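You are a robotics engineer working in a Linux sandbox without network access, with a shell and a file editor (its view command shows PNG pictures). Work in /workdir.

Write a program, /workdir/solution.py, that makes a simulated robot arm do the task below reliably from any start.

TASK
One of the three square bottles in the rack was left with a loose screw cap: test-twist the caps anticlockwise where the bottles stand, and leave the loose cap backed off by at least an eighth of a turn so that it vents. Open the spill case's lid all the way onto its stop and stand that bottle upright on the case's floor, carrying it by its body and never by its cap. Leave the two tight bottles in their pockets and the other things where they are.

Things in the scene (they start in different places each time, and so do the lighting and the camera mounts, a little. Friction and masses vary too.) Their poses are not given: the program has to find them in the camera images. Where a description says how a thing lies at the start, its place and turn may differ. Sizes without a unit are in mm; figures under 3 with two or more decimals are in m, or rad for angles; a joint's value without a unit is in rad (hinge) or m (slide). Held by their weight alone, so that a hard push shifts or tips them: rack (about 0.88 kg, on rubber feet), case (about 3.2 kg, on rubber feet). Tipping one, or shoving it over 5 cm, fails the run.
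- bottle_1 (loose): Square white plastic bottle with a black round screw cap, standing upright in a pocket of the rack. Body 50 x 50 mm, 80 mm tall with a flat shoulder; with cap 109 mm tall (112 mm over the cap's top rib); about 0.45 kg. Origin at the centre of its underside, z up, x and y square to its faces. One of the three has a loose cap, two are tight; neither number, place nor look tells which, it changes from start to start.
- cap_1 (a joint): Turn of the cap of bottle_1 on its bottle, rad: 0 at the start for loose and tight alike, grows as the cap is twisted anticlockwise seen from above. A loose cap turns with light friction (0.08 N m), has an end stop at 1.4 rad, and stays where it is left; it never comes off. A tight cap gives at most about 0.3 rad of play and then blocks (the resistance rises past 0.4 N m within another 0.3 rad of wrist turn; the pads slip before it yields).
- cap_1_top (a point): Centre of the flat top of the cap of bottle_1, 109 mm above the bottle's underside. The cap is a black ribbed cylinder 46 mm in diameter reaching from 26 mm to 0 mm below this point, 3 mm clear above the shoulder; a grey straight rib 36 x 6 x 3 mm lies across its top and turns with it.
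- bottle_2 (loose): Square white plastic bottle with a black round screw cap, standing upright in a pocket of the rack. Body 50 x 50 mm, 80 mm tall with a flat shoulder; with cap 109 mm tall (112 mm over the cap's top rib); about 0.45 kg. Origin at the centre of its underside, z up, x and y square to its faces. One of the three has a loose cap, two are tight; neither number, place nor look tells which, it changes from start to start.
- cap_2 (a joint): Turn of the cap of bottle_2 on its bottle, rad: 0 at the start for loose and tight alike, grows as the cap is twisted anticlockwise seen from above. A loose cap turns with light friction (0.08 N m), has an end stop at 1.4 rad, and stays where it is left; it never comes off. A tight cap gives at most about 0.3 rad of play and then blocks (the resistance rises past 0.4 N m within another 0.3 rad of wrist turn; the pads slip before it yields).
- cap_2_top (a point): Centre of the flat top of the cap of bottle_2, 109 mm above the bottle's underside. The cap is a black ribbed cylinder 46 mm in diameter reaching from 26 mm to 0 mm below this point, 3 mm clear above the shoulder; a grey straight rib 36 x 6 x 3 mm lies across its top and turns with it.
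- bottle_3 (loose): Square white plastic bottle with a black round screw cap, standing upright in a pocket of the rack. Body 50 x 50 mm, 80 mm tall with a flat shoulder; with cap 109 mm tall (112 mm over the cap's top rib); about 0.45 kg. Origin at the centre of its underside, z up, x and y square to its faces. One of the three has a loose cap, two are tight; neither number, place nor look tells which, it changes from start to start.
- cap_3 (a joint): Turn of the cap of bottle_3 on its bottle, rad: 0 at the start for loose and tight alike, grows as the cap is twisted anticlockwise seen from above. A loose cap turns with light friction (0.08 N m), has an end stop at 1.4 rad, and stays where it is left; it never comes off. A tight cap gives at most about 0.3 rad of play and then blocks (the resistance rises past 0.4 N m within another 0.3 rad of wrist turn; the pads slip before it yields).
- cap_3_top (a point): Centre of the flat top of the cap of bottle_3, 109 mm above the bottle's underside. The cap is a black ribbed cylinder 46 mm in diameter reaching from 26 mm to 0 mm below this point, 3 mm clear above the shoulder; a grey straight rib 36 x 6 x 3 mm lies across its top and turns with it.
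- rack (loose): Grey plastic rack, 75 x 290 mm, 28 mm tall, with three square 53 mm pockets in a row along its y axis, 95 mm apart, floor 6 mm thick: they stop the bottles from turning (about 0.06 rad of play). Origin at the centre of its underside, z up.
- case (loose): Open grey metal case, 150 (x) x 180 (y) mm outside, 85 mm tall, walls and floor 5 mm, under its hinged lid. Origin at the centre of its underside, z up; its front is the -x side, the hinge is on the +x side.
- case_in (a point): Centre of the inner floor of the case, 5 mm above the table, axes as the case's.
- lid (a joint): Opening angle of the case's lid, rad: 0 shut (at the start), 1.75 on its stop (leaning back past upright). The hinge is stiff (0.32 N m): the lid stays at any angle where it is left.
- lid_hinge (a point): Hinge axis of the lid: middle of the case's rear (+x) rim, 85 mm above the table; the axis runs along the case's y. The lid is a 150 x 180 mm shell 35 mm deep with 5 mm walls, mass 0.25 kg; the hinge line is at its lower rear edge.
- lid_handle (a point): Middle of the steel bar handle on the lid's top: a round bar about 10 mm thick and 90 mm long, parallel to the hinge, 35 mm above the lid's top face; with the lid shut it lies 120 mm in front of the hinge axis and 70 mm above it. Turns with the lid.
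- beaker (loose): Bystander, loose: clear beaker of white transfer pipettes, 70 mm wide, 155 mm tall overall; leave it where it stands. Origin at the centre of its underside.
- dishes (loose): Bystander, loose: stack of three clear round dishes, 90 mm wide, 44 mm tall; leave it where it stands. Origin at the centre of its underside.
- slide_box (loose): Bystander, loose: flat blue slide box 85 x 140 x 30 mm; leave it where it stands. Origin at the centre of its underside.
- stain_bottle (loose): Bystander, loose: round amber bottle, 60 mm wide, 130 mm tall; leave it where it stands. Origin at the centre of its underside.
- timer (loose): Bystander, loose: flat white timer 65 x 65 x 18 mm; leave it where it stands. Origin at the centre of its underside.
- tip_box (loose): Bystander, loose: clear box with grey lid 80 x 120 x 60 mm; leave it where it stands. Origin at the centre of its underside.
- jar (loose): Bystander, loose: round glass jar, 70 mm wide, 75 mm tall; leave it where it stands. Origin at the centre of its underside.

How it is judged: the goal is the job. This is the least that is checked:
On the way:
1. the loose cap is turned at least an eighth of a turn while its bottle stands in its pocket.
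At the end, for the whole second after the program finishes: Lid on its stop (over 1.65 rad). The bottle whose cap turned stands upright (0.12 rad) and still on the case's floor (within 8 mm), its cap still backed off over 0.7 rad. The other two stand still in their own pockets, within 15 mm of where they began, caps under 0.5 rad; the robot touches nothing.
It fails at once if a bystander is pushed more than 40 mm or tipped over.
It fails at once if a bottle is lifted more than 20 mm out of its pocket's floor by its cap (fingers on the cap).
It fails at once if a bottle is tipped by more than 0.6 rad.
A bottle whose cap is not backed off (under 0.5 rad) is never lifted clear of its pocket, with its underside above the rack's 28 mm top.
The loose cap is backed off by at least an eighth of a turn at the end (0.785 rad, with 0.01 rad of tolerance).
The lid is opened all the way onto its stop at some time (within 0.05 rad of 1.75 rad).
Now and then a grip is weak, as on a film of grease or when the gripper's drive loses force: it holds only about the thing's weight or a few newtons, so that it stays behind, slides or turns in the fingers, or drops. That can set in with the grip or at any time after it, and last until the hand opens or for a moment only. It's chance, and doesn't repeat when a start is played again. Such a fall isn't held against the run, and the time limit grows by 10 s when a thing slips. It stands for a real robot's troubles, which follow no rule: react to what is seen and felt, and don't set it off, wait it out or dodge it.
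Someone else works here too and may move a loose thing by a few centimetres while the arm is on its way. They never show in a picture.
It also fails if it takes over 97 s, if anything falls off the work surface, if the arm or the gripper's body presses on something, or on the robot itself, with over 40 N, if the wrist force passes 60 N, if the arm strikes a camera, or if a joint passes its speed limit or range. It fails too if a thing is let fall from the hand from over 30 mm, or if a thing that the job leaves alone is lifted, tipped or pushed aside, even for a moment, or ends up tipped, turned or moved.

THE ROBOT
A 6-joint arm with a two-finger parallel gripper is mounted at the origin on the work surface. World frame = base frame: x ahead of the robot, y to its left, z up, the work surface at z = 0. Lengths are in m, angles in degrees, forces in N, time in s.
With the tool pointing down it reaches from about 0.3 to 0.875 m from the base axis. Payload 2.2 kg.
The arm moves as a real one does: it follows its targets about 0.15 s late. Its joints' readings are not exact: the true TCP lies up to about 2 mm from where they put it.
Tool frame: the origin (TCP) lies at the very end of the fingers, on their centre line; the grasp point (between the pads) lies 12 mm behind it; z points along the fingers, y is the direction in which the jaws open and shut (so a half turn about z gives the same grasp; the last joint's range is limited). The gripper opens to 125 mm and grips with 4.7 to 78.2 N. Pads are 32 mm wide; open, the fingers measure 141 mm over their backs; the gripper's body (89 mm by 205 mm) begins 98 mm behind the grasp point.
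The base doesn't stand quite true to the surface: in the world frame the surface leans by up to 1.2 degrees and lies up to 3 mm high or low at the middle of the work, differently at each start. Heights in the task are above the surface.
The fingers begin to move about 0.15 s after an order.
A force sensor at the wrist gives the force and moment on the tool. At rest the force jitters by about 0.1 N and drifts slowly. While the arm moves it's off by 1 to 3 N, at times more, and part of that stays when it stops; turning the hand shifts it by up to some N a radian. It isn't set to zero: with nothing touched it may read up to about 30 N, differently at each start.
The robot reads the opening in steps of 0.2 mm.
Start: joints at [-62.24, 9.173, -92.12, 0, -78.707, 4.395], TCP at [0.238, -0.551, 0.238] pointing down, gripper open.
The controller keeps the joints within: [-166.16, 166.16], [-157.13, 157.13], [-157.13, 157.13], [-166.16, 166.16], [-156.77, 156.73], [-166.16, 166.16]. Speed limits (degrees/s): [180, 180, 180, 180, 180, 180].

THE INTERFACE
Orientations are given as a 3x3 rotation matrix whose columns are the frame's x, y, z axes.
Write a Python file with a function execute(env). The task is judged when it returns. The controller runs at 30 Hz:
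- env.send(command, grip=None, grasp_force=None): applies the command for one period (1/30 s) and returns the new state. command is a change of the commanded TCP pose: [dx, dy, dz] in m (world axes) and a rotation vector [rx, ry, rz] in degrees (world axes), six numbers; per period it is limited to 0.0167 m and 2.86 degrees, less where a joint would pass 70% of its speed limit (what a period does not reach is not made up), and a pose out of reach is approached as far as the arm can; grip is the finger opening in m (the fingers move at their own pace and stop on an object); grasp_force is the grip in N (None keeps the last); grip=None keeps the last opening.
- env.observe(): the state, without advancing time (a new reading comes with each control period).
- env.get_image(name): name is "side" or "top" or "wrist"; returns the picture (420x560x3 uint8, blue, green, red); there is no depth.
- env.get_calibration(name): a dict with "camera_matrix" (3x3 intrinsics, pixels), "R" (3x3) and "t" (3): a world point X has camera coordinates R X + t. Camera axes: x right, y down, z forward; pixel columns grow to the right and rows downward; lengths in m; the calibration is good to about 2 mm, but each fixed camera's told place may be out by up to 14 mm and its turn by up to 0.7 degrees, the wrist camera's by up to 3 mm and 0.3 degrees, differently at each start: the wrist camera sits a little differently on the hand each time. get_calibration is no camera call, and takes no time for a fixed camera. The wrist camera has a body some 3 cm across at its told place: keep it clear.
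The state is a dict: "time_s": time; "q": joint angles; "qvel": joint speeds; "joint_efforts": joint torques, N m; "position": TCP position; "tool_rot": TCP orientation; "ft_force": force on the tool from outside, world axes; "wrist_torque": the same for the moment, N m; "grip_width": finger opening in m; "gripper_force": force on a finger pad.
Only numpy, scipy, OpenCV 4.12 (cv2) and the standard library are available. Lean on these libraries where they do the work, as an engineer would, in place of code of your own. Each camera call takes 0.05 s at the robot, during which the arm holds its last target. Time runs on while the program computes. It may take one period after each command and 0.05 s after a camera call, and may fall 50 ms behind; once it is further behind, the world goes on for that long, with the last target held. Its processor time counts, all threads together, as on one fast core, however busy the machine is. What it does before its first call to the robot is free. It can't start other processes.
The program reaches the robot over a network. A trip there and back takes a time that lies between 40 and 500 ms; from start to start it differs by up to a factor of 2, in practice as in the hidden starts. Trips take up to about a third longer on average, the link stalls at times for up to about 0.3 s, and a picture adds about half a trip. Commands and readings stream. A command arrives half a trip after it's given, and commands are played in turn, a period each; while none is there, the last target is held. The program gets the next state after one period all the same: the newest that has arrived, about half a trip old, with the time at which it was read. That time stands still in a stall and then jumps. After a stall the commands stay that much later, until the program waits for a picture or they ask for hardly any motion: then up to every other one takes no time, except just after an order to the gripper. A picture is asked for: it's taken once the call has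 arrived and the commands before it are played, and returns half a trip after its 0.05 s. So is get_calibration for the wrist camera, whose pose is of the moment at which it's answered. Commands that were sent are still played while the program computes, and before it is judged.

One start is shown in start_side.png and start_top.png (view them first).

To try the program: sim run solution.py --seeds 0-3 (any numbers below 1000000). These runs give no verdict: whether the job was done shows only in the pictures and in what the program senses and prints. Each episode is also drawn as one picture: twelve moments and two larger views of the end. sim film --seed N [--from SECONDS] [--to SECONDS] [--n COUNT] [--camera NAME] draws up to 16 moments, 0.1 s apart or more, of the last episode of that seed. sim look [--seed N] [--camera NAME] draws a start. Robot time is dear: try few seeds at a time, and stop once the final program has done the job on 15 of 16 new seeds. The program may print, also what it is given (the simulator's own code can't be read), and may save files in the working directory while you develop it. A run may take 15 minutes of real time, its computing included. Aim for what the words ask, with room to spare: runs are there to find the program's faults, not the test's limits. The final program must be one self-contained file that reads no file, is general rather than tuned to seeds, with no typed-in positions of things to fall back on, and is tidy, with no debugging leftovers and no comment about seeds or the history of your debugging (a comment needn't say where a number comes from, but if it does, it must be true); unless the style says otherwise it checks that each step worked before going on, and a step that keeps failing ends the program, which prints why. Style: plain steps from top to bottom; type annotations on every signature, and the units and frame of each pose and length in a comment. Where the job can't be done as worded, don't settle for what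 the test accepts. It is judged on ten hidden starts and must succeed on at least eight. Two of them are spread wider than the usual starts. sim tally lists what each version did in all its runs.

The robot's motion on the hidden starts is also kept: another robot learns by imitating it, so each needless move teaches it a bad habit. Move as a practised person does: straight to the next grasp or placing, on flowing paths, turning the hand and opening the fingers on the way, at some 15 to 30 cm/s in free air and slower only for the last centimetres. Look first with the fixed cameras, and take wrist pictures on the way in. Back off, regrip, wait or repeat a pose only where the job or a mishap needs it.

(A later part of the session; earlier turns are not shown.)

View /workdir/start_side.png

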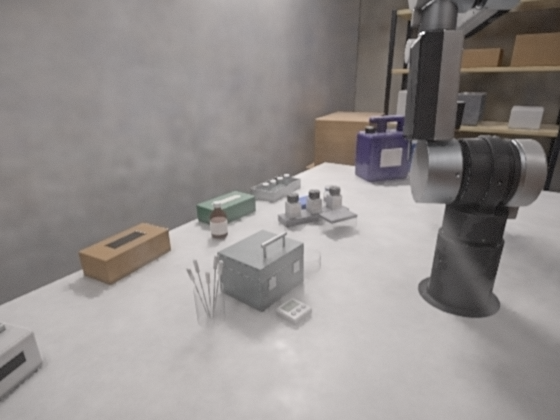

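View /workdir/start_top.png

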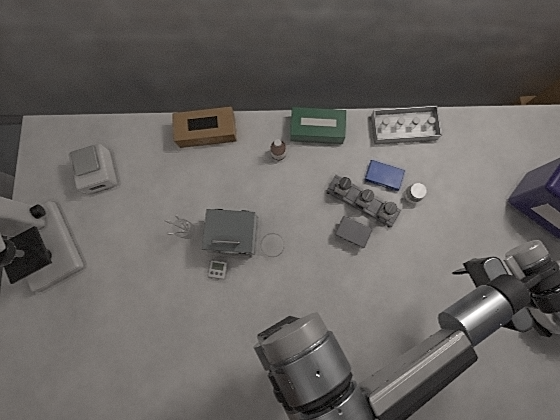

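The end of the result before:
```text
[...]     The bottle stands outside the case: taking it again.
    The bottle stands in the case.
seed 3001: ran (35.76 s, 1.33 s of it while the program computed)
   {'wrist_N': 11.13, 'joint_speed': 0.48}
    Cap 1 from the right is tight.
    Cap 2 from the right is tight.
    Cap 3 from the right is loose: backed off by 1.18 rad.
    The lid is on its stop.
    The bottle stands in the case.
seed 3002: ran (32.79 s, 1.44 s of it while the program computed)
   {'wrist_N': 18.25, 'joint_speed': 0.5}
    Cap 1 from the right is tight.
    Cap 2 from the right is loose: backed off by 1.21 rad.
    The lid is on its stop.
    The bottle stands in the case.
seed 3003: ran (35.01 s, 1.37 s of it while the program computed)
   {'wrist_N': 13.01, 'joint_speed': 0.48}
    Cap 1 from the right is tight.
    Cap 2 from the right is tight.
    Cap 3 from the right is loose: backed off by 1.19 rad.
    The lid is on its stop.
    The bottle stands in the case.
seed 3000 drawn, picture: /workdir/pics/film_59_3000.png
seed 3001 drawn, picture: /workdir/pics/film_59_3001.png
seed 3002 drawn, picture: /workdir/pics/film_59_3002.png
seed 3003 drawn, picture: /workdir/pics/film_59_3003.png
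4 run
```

```bash
cd /workdir; sim film --seed 3000 --from 20 --to 22.5 --n 12 --camera wrist; sim run solution.py --seeds 3004-3009 | sed 's/peaks (.*)://' | grep -v "printed\|is tight"
```

View /workdir/pics/part_2_3000.png

```text
picture: /workdir/pics/part_2_3000.png
seed 3004: ran (36.43 s, 1.45 s of it while the program computed)
   {'wrist_N': 15.94, 'joint_speed': 0.47}
    Cap 3 from the right is loose: backed off by 1.20 rad.
    The lid is on its stop.
    The bottle stands in the case.
seed 3005: ran (37.59 s, 1.46 s of it while the program computed)
   {'wrist_N': 9.95, 'joint_speed': 0.48}
    Cap 2 from the right is loose: backed off by 1.19 rad.
    The lid is on its stop.
    The bottle slipped out of the fingers.
    The bottle stands outside the case: taking it again.
    The bottle stands in the case.
seed 3006: ran (33.91 s, 1.31 s of it while the program computed)
   {'wrist_N': 15.11, 'joint_speed': 0.49}
    Cap 2 from the right is loose: backed off by 1.18 rad.
    The lid is on its stop.
    The bottle stands in the case.
seed 3007: ran (28.45 s, 1.16 s of it while the program computed)
   {'wrist_N': 13.86, 'joint_speed': 0.27}
    Cap 1 from the right is loose: backed off by 1.10 rad.
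    The lid is on its stop.
    The bottle stands in the case.
seed 3008: ran (37.82 s, 1.48 s of it while the program computed)
   {'wrist_N': 11.91, 'joint_speed': 0.47}
    Cap 3 from the right is loose: backed off by 1.23 rad.
    The lid is on its stop.
    The bottle stands in the case.
seed 3009: ran (37.61 s, 1.4 s of it while the program computed)
   {'wrist_N': 14.63, 'joint_speed': 0.48}
    Cap 3 from the right is loose: backed off by 1.18 rad.
    The lid is on its stop.
    The bottle stands in the case.
seed 3004 drawn, picture: /workdir/pics/film_65_3004.png
seed 3005 drawn, picture: /workdir/pics/film_65_3005.png
seed 3006 drawn, picture: /workdir/pics/film_65_3006.png
seed 3007 drawn, picture: /workdir/pics/film_65_3007.png
seed 3008 drawn, picture: /workdir/pics/film_65_3008.png
seed 3009 drawn, picture: /workdir/pics/film_65_3009.png
6 run
```

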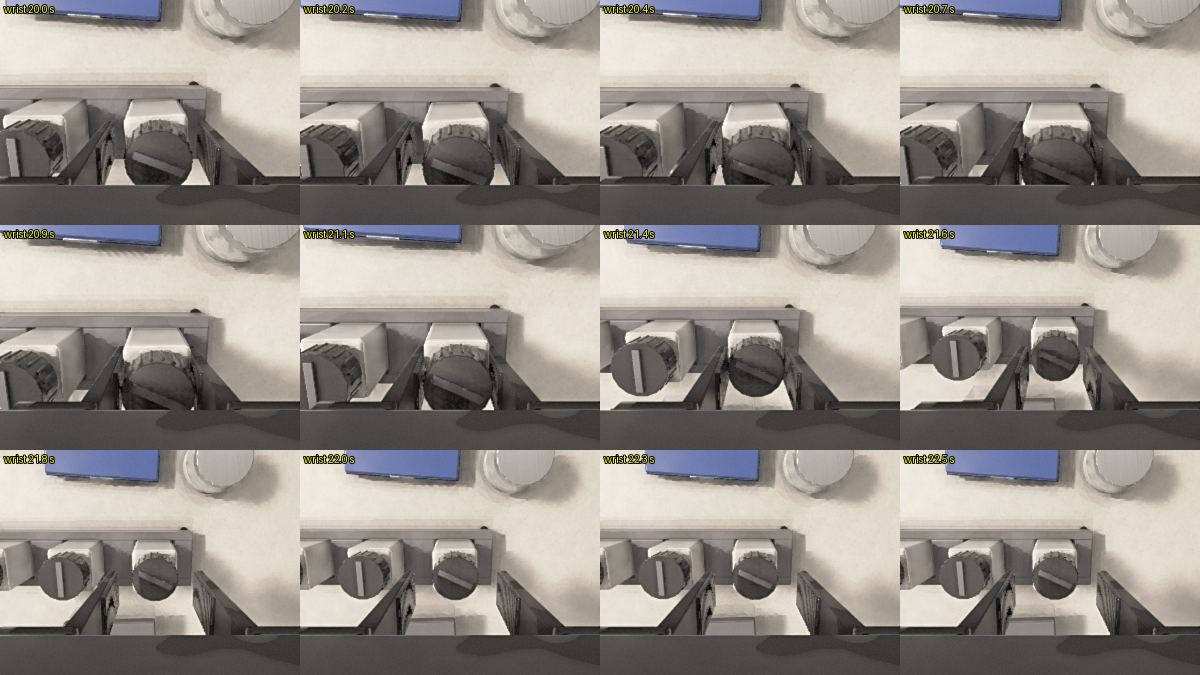

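```bash
cd /workdir; sim run solution.py --seeds 3010-3015 | sed 's/peaks (.*)://' | grep -v "printed\|is tight\|drawn"; python3 - <<'E'
import cv2,glob,numpy as np
F=[cv2.imread(glob.glob(f'pics/film_*_{s}.png')[0])[675:] for s in range(3000,3016)]
T=[np.hstack([cv2.resize(f[:400,:600],(300,200),interpolation=cv2.INTER_AREA),f[100:300,150:470]]) for f in F]
T=[cv2.putText(t,str(3000+i),(305,195),0,.5,(0,255,255)) for i,t in enumerate(T)]+[T[0]*0]*2
cv2.imwrite('m.png',np.vstack([np.hstack(T[i:i+3]) for i in range(0,18,3)]))
E
sim tally; md5sum solution.py; grep -n "DBG\|seed\|open(\"" solution.py; python3 - <<'E'
import ast
t=ast.parse(open('/workdir/solution.py').read())
print('unannotated',[n.name for n in ast.walk(t) if isinstance(n,ast.FunctionDef) and (n.returns is None or any(a.annotation is None and a.arg!='self' for a in n.args.args))])
u={n.id for n in ast.walk(t) if isinstance(n,ast.Name) and isinstance(n.ctx,ast.Load)}|{n.attr for n in ast.walk(t) if isinstance(n,ast.Attribute)}
print('unused',({n.id for n in ast.walk(t) if isinstance(n,ast.Name)}|{n.name for n in ast.walk(t) if isinstance(n,ast.FunctionDef)})-u)
E
```

View /workdir/m.png

```text
seed 3010: ran (33.6 s, 1.33 s of it while the program computed)
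   {'wrist_N': 15.1, 'joint_speed': 0.48}
    Cap 2 from the right is loose: backed off by 1.21 rad.
    The lid is on its stop.
    The bottle stands in the case.
seed 3011: ran (35.53 s, 1.55 s of it while the program computed)
   {'wrist_N': 15.54, 'joint_speed': 0.47}
    Cap 3 from the right is loose: backed off by 1.11 rad.
    The lid is on its stop.
    The bottle stands in the case.
seed 3012: ran (31.56 s, 1.27 s of it while the program computed)
   {'wrist_N': 10.29, 'joint_speed': 0.27}
    Cap 1 from the right is loose: backed off by 1.17 rad.
    The lid is on its stop.
    The bottle stands in the case.
seed 3013: ran (35.04 s, 1.3 s of it while the program computed)
   {'wrist_N': 10.96, 'joint_speed': 0.48}
    Cap 3 from the right is loose: backed off by 1.19 rad.
    The lid is on its stop.
    The bottle stands in the case.
seed 3014: ran (33.22 s, 1.35 s of it while the program computed)
   {'wrist_N': 14.87, 'joint_speed': 0.45}
    Cap 2 from the right is loose: backed off by 1.18 rad.
    The lid is on its stop.
    The bottle stands in the case.
seed 3015: ran (34.37 s, 1.32 s of it while the program computed)
   {'wrist_N': 18.31, 'joint_speed': 0.45}
    Cap 2 from the right is loose: backed off by 1.18 rad.
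    The lid is on its stop.
    The bottle stands in the case.
6 run
versions 1-6: 15 runs
version 7, dev/run.py: 8 runs, on seeds 27,91,200-205; peak wrist force 18 N, highest fall 0 mm, largest shift of a thing to be left alone 2 mm
version 8, dev/run.py: 2 runs, on seeds 27,206; peak wrist force 18 N, highest fall 2 mm, largest shift of a thing to be left alone 366 mm
version 9, dev/run.py: 1 runs, on seeds 61; peak wrist force 60 N, highest fall 0 mm, largest shift of a thing to be left alone 2 mm
version 10, dev/run.py: 1 runs, on seeds 61; peak wrist force 14 N, highest fall 2 mm, largest shift of a thing to be left alone 267 mm
version 11, dev/run.py: 2 runs, on seeds 2,25; peak wrist force 60 N, highest fall 111 mm, largest shift of a thing to be left alone 434 mm
version 12, solution.py: 8 runs, on seeds 1000-1007; peak wrist force 22 N, highest fall 2 mm, largest shift of a thing to be left alone 576 mm
version 13, dev/run.py: 1 runs, on seeds 1001; peak wrist force 3 N, highest fall 0 mm, largest shift of a thing to be left alone 0 mm
version 14, dev/run.py: 4 runs, on seeds 178,215,220,1001; peak wrist force 17 N, highest fall 2 mm, largest shift of a thing to be left alone 517 mm
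version 15, solution.py: 10 runs, on seeds 178,1001,2000-2007; peak wrist force 20 N, highest fall 2 mm, largest shift of a thing to be left alone 622 mm
version 16, dev/run.py: 2 runs, on seeds 2003,2007; peak wrist force 19 N, highest fall 2 mm, largest shift of a thing to be left alone 428 mm
version 17, dev/run.py: 1 runs, on seeds 2003; peak wrist force 5 N, highest fall 0 mm, largest shift of a thing to be left alone 1 mm
version 18, solution.py as it stands: 16 runs, on seeds 3000-3015; peak wrist force 21 N, highest fall 2 mm, largest shift of a thing to be left alone 605 mm
2f5242e193a719fc6049282bb39c0c93  solution.py
unannotated []
unused {'_', '__init__', 'execute'}
```

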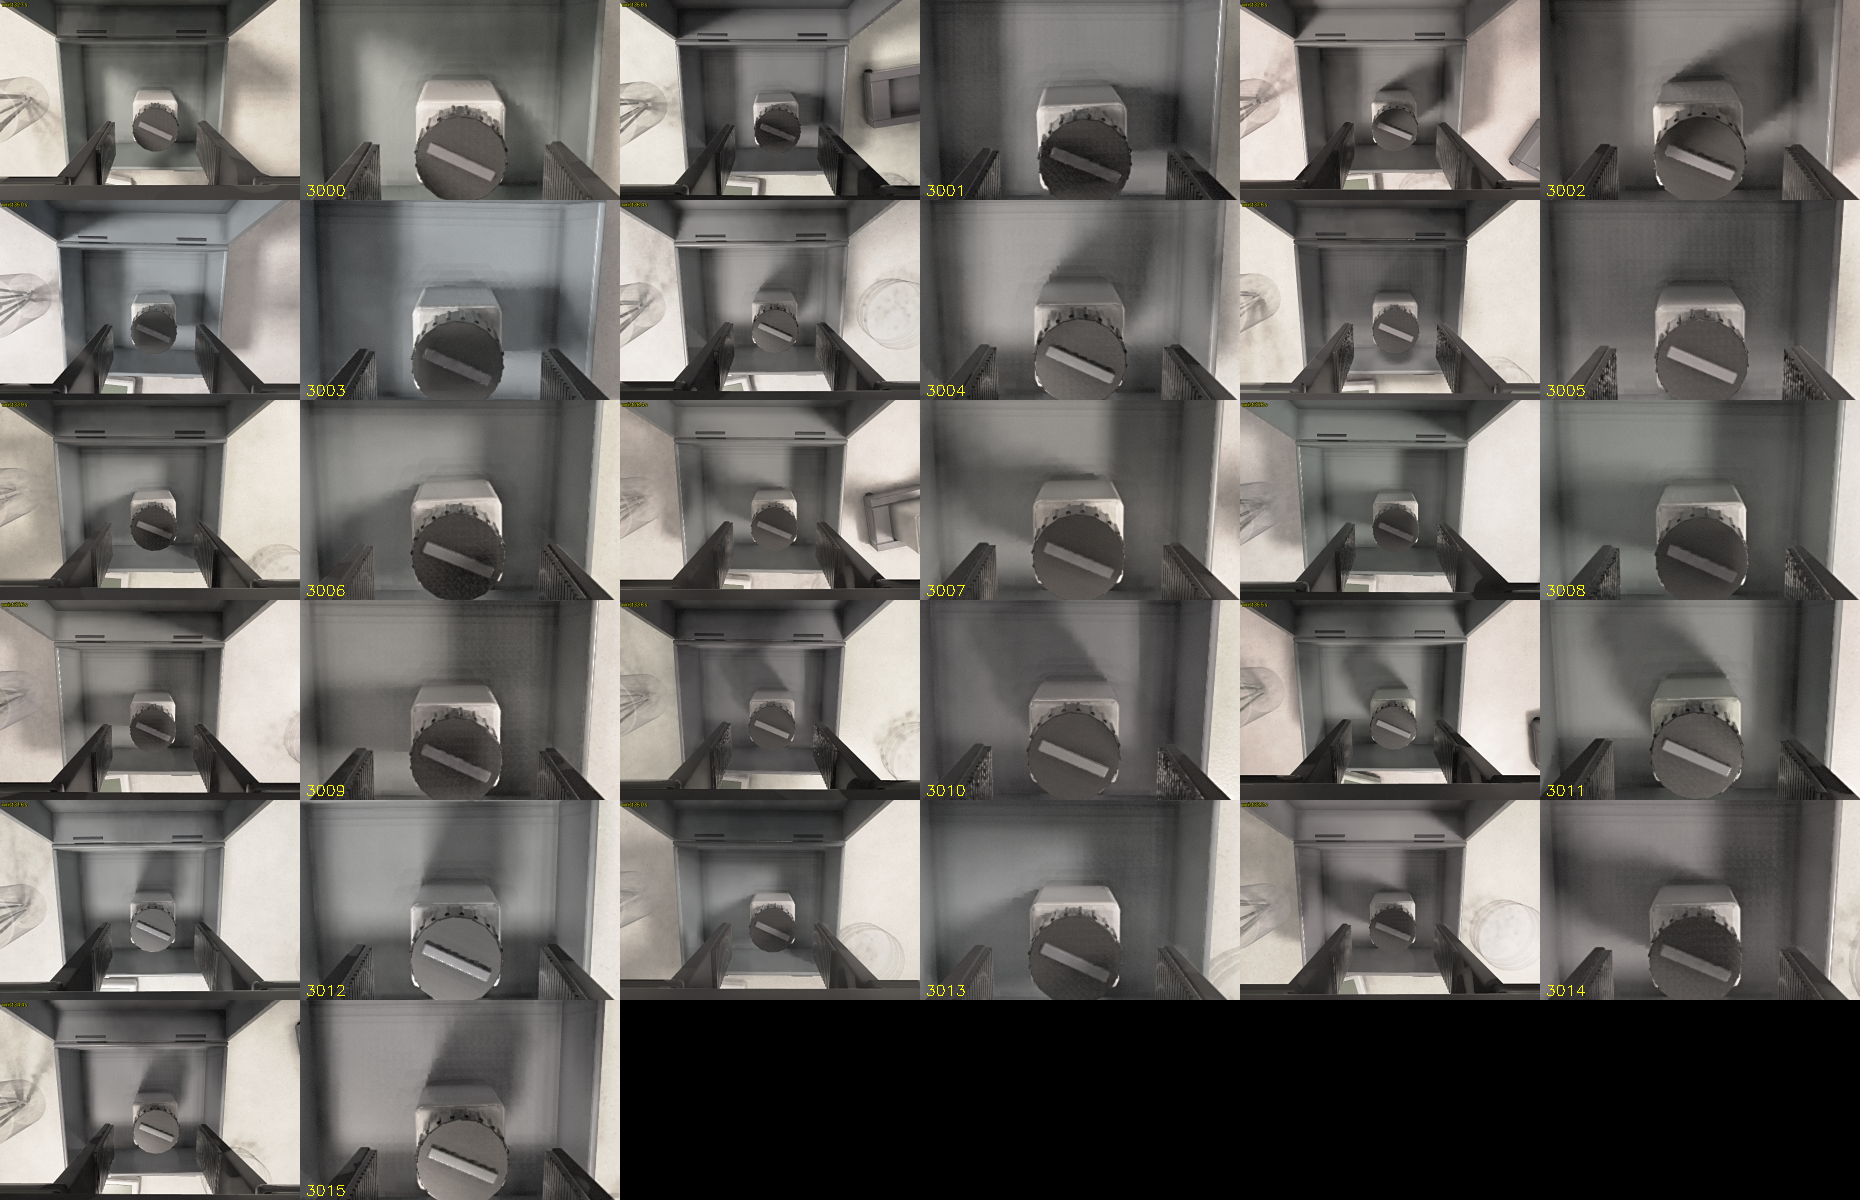

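```bash
cd /workdir; for s in $(seq 3000 3015); do f=$(sim look --seed $s --camera top | cut -d' ' -f2); mv $f looks/top_$s.png; done; python3 - <<'E'
import cv2,glob,numpy as np
print('bottle travel, mm (tally 366, 267):',[round(1e3*np.hypot(*np.subtract(a,b))) for a,b in (((.5011,-.241),(.5211,.1248)),((.6168,-.0868),(.4634,.1336)))])
T=[]
for s in range(3000,3016):
    e=cv2.resize(cv2.imread(glob.glob(f'pics/film_*_{s}.png')[0],0)[675:,600:],(560,420),interpolation=cv2.INTER_AREA).astype(float)
    b=cv2.imread(f'looks/top_{s}.png',0).astype(float);e*=np.median(b[120:300,130:450])/np.median(e[120:300,130:450])
    T.append(cv2.resize(np.clip(np.dstack([b,b,e])*1.3,0,255).astype(np.uint8)[125:295,135:435],None,fx=1.6,fy=1.6))
cv2.imwrite('m.png',np.vstack([np.hstack(T[i:i+4]) for i in range(0,16,4)]))
E
```

View /workdir/m.png

```text
bottle travel, mm (tally 366, 267): [366, 269]
```

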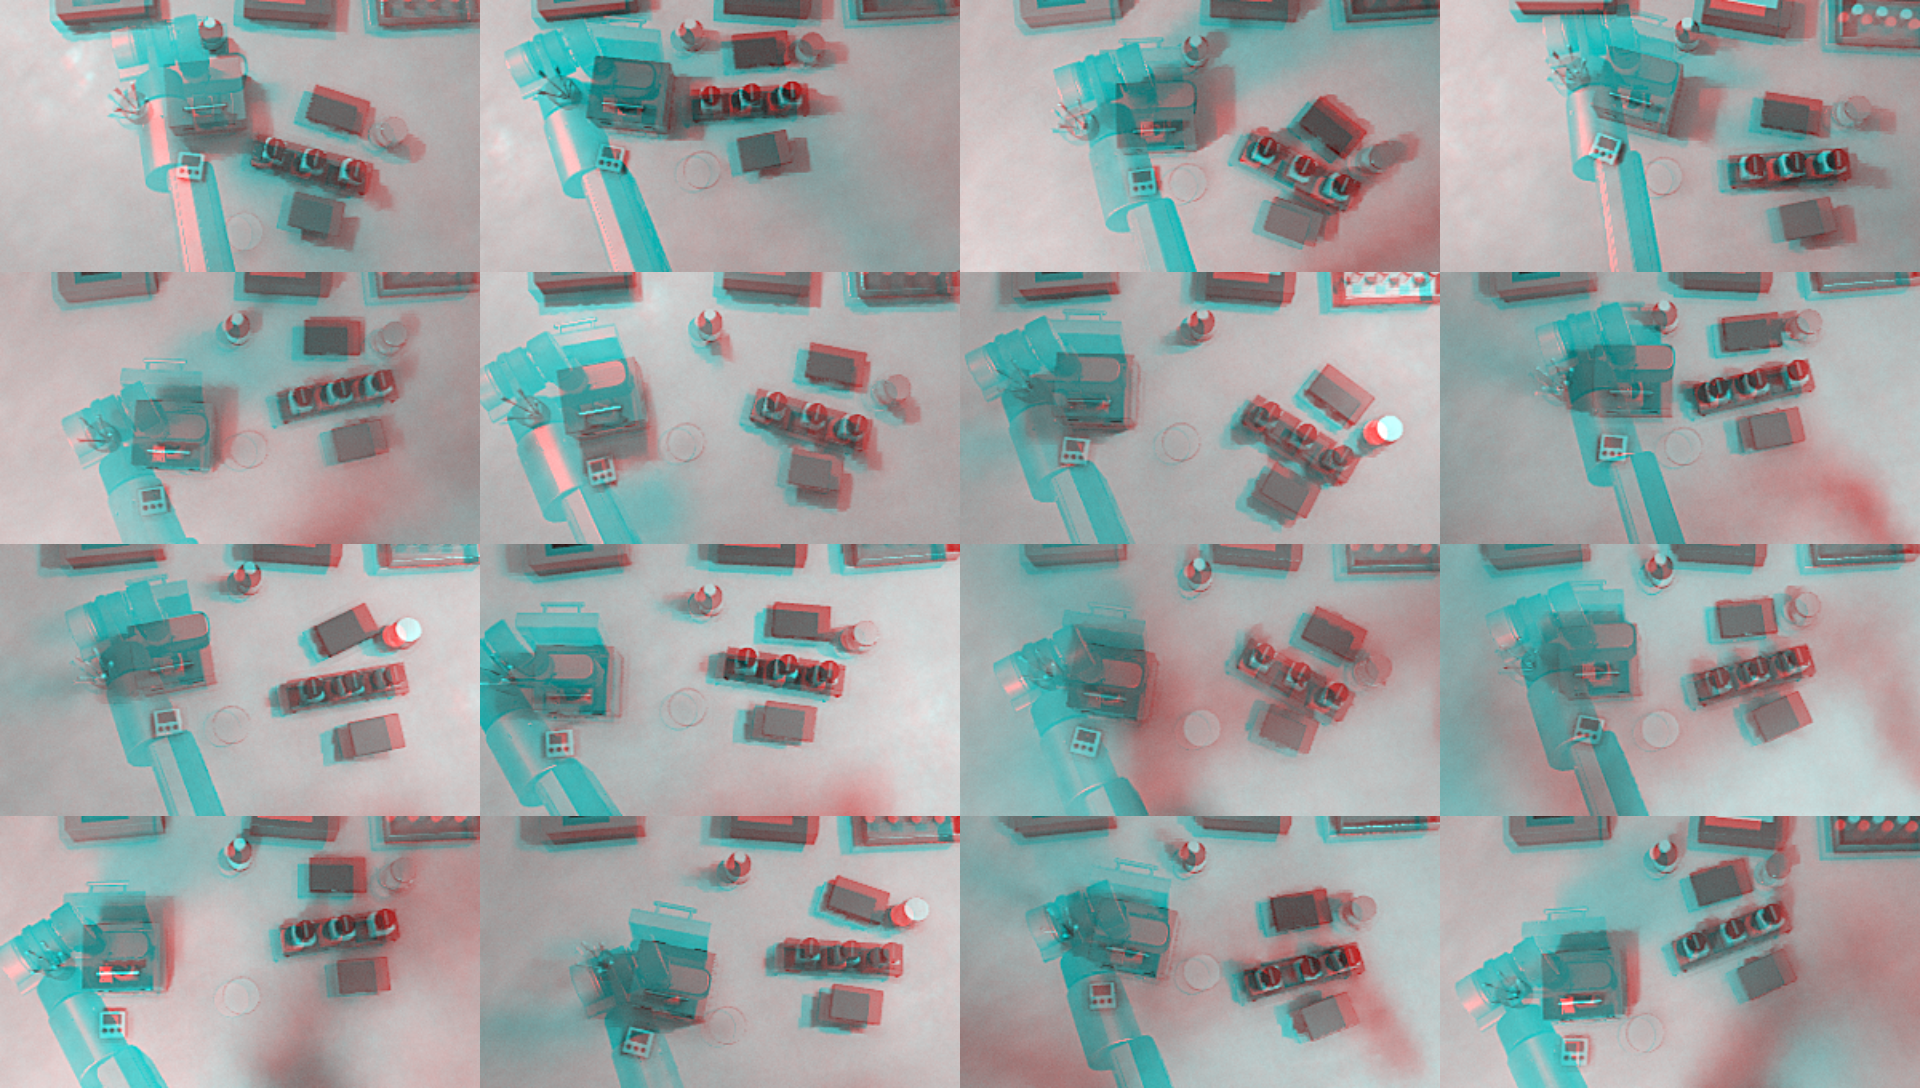

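```bash
cd /workdir; python3 - <<'E'
import cv2,glob,numpy as np
P=[];W=[]
m=np.zeros((420,560),np.uint8);m[90:150,290:]=1;m[90:300,:110]=1
for s in range(3000,3016):
    e=cv2.resize(cv2.imread(glob.glob(f'pics/film_*_{s}.png')[0],0)[675:,600:],(560,420),interpolation=cv2.INTER_AREA).astype('f4')
    b=cv2.imread(f'looks/top_{s}.png',0).astype('f4');e*=np.median(b[120:300,300:450])/np.median(e[120:300,300:450]);P.append((b,e))
    W.append(cv2.findTransformECC(b,e,np.float32([[1,0,-5],[0,1,3]]),cv2.MOTION_AFFINE,(3,100,1e-6),m,5)[1])
w=np.median(W,0);print(w)
T=[cv2.resize(np.clip(np.dstack([b,b,cv2.warpAffine(e,w,(560,420),flags=17)])*1.3,0,255).astype(np.uint8)[125:295,135:435],None,fx=1.6,fy=1.6) for b,e in P]
cv2.imwrite('m.png',np.vstack([np.hstack(T[i:i+4]) for i in range(0,16,4)]))
E
```

View /workdir/m.png

```text
[[ 9.7662354e-01 -3.6008123e-04  3.4238112e-01]
 [ 1.7132721e-05  9.7707659e-01  7.8324909e+00]]
```

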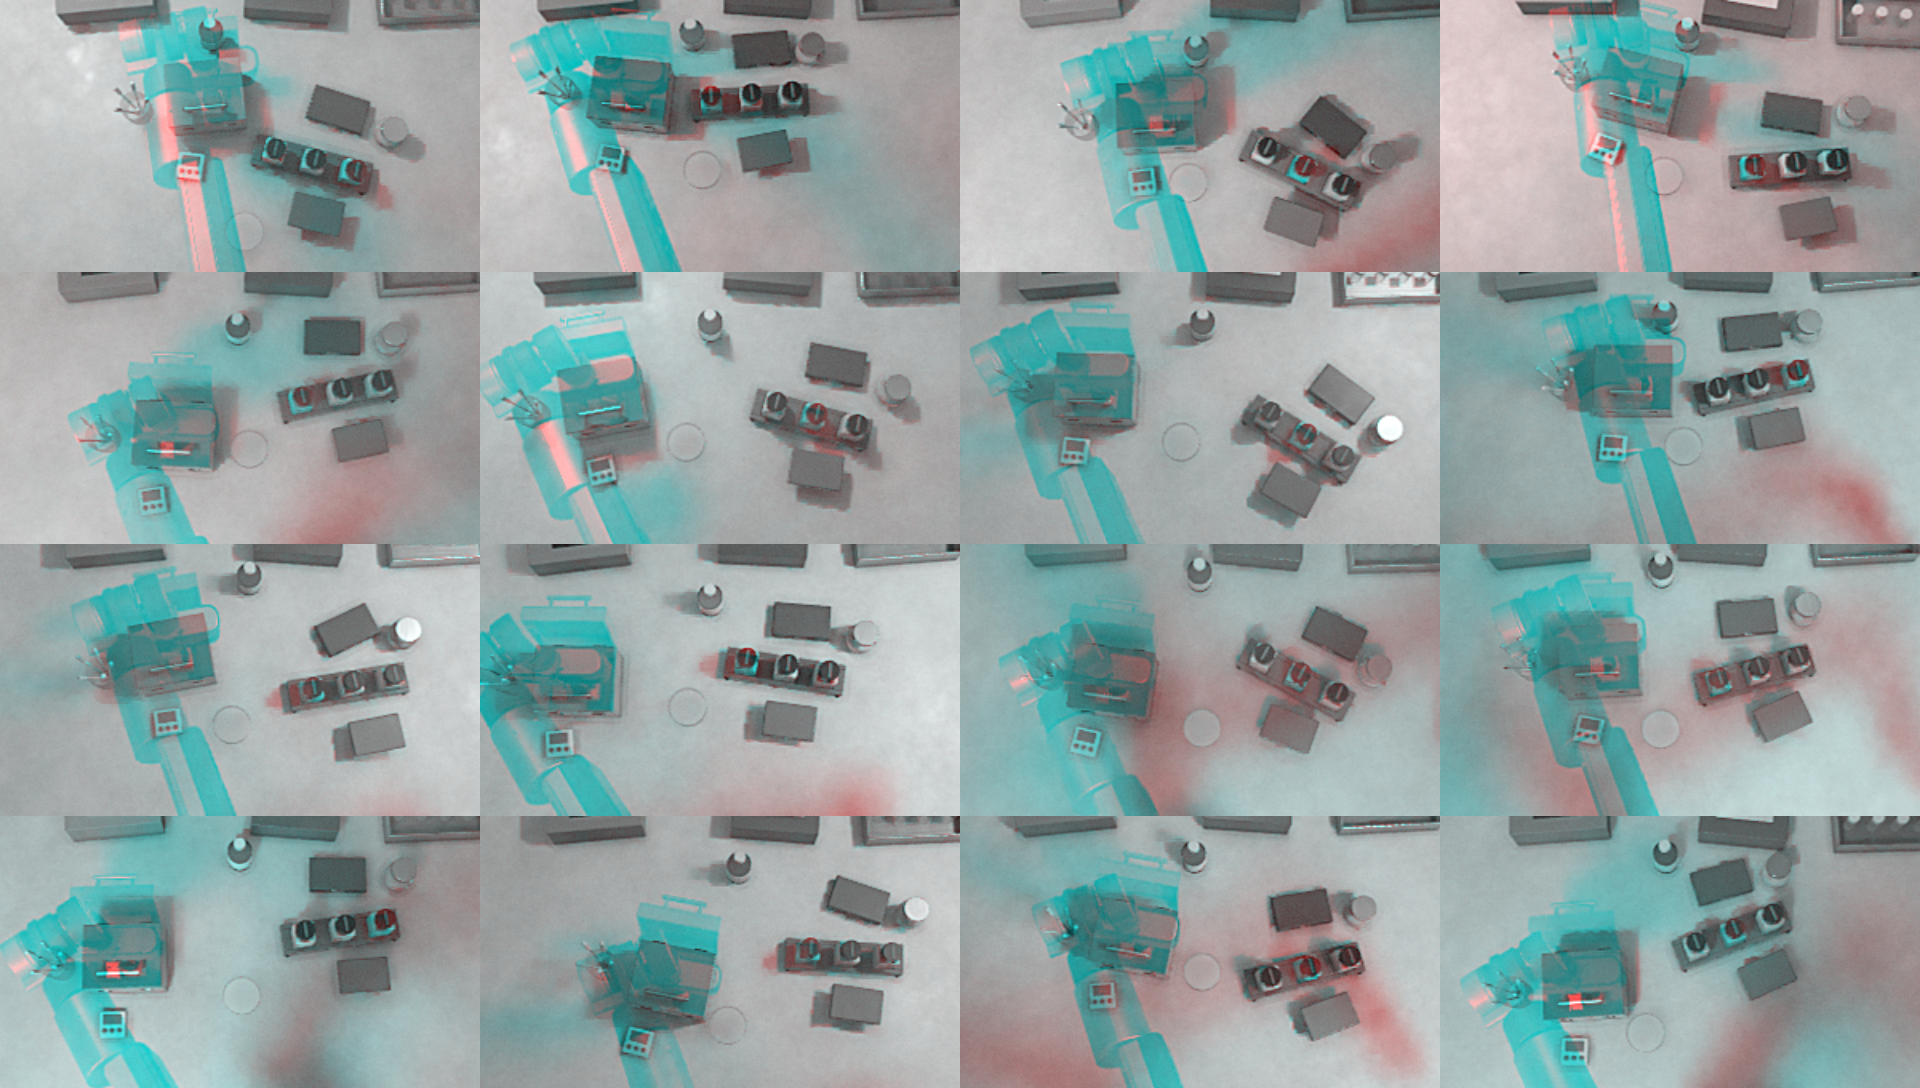

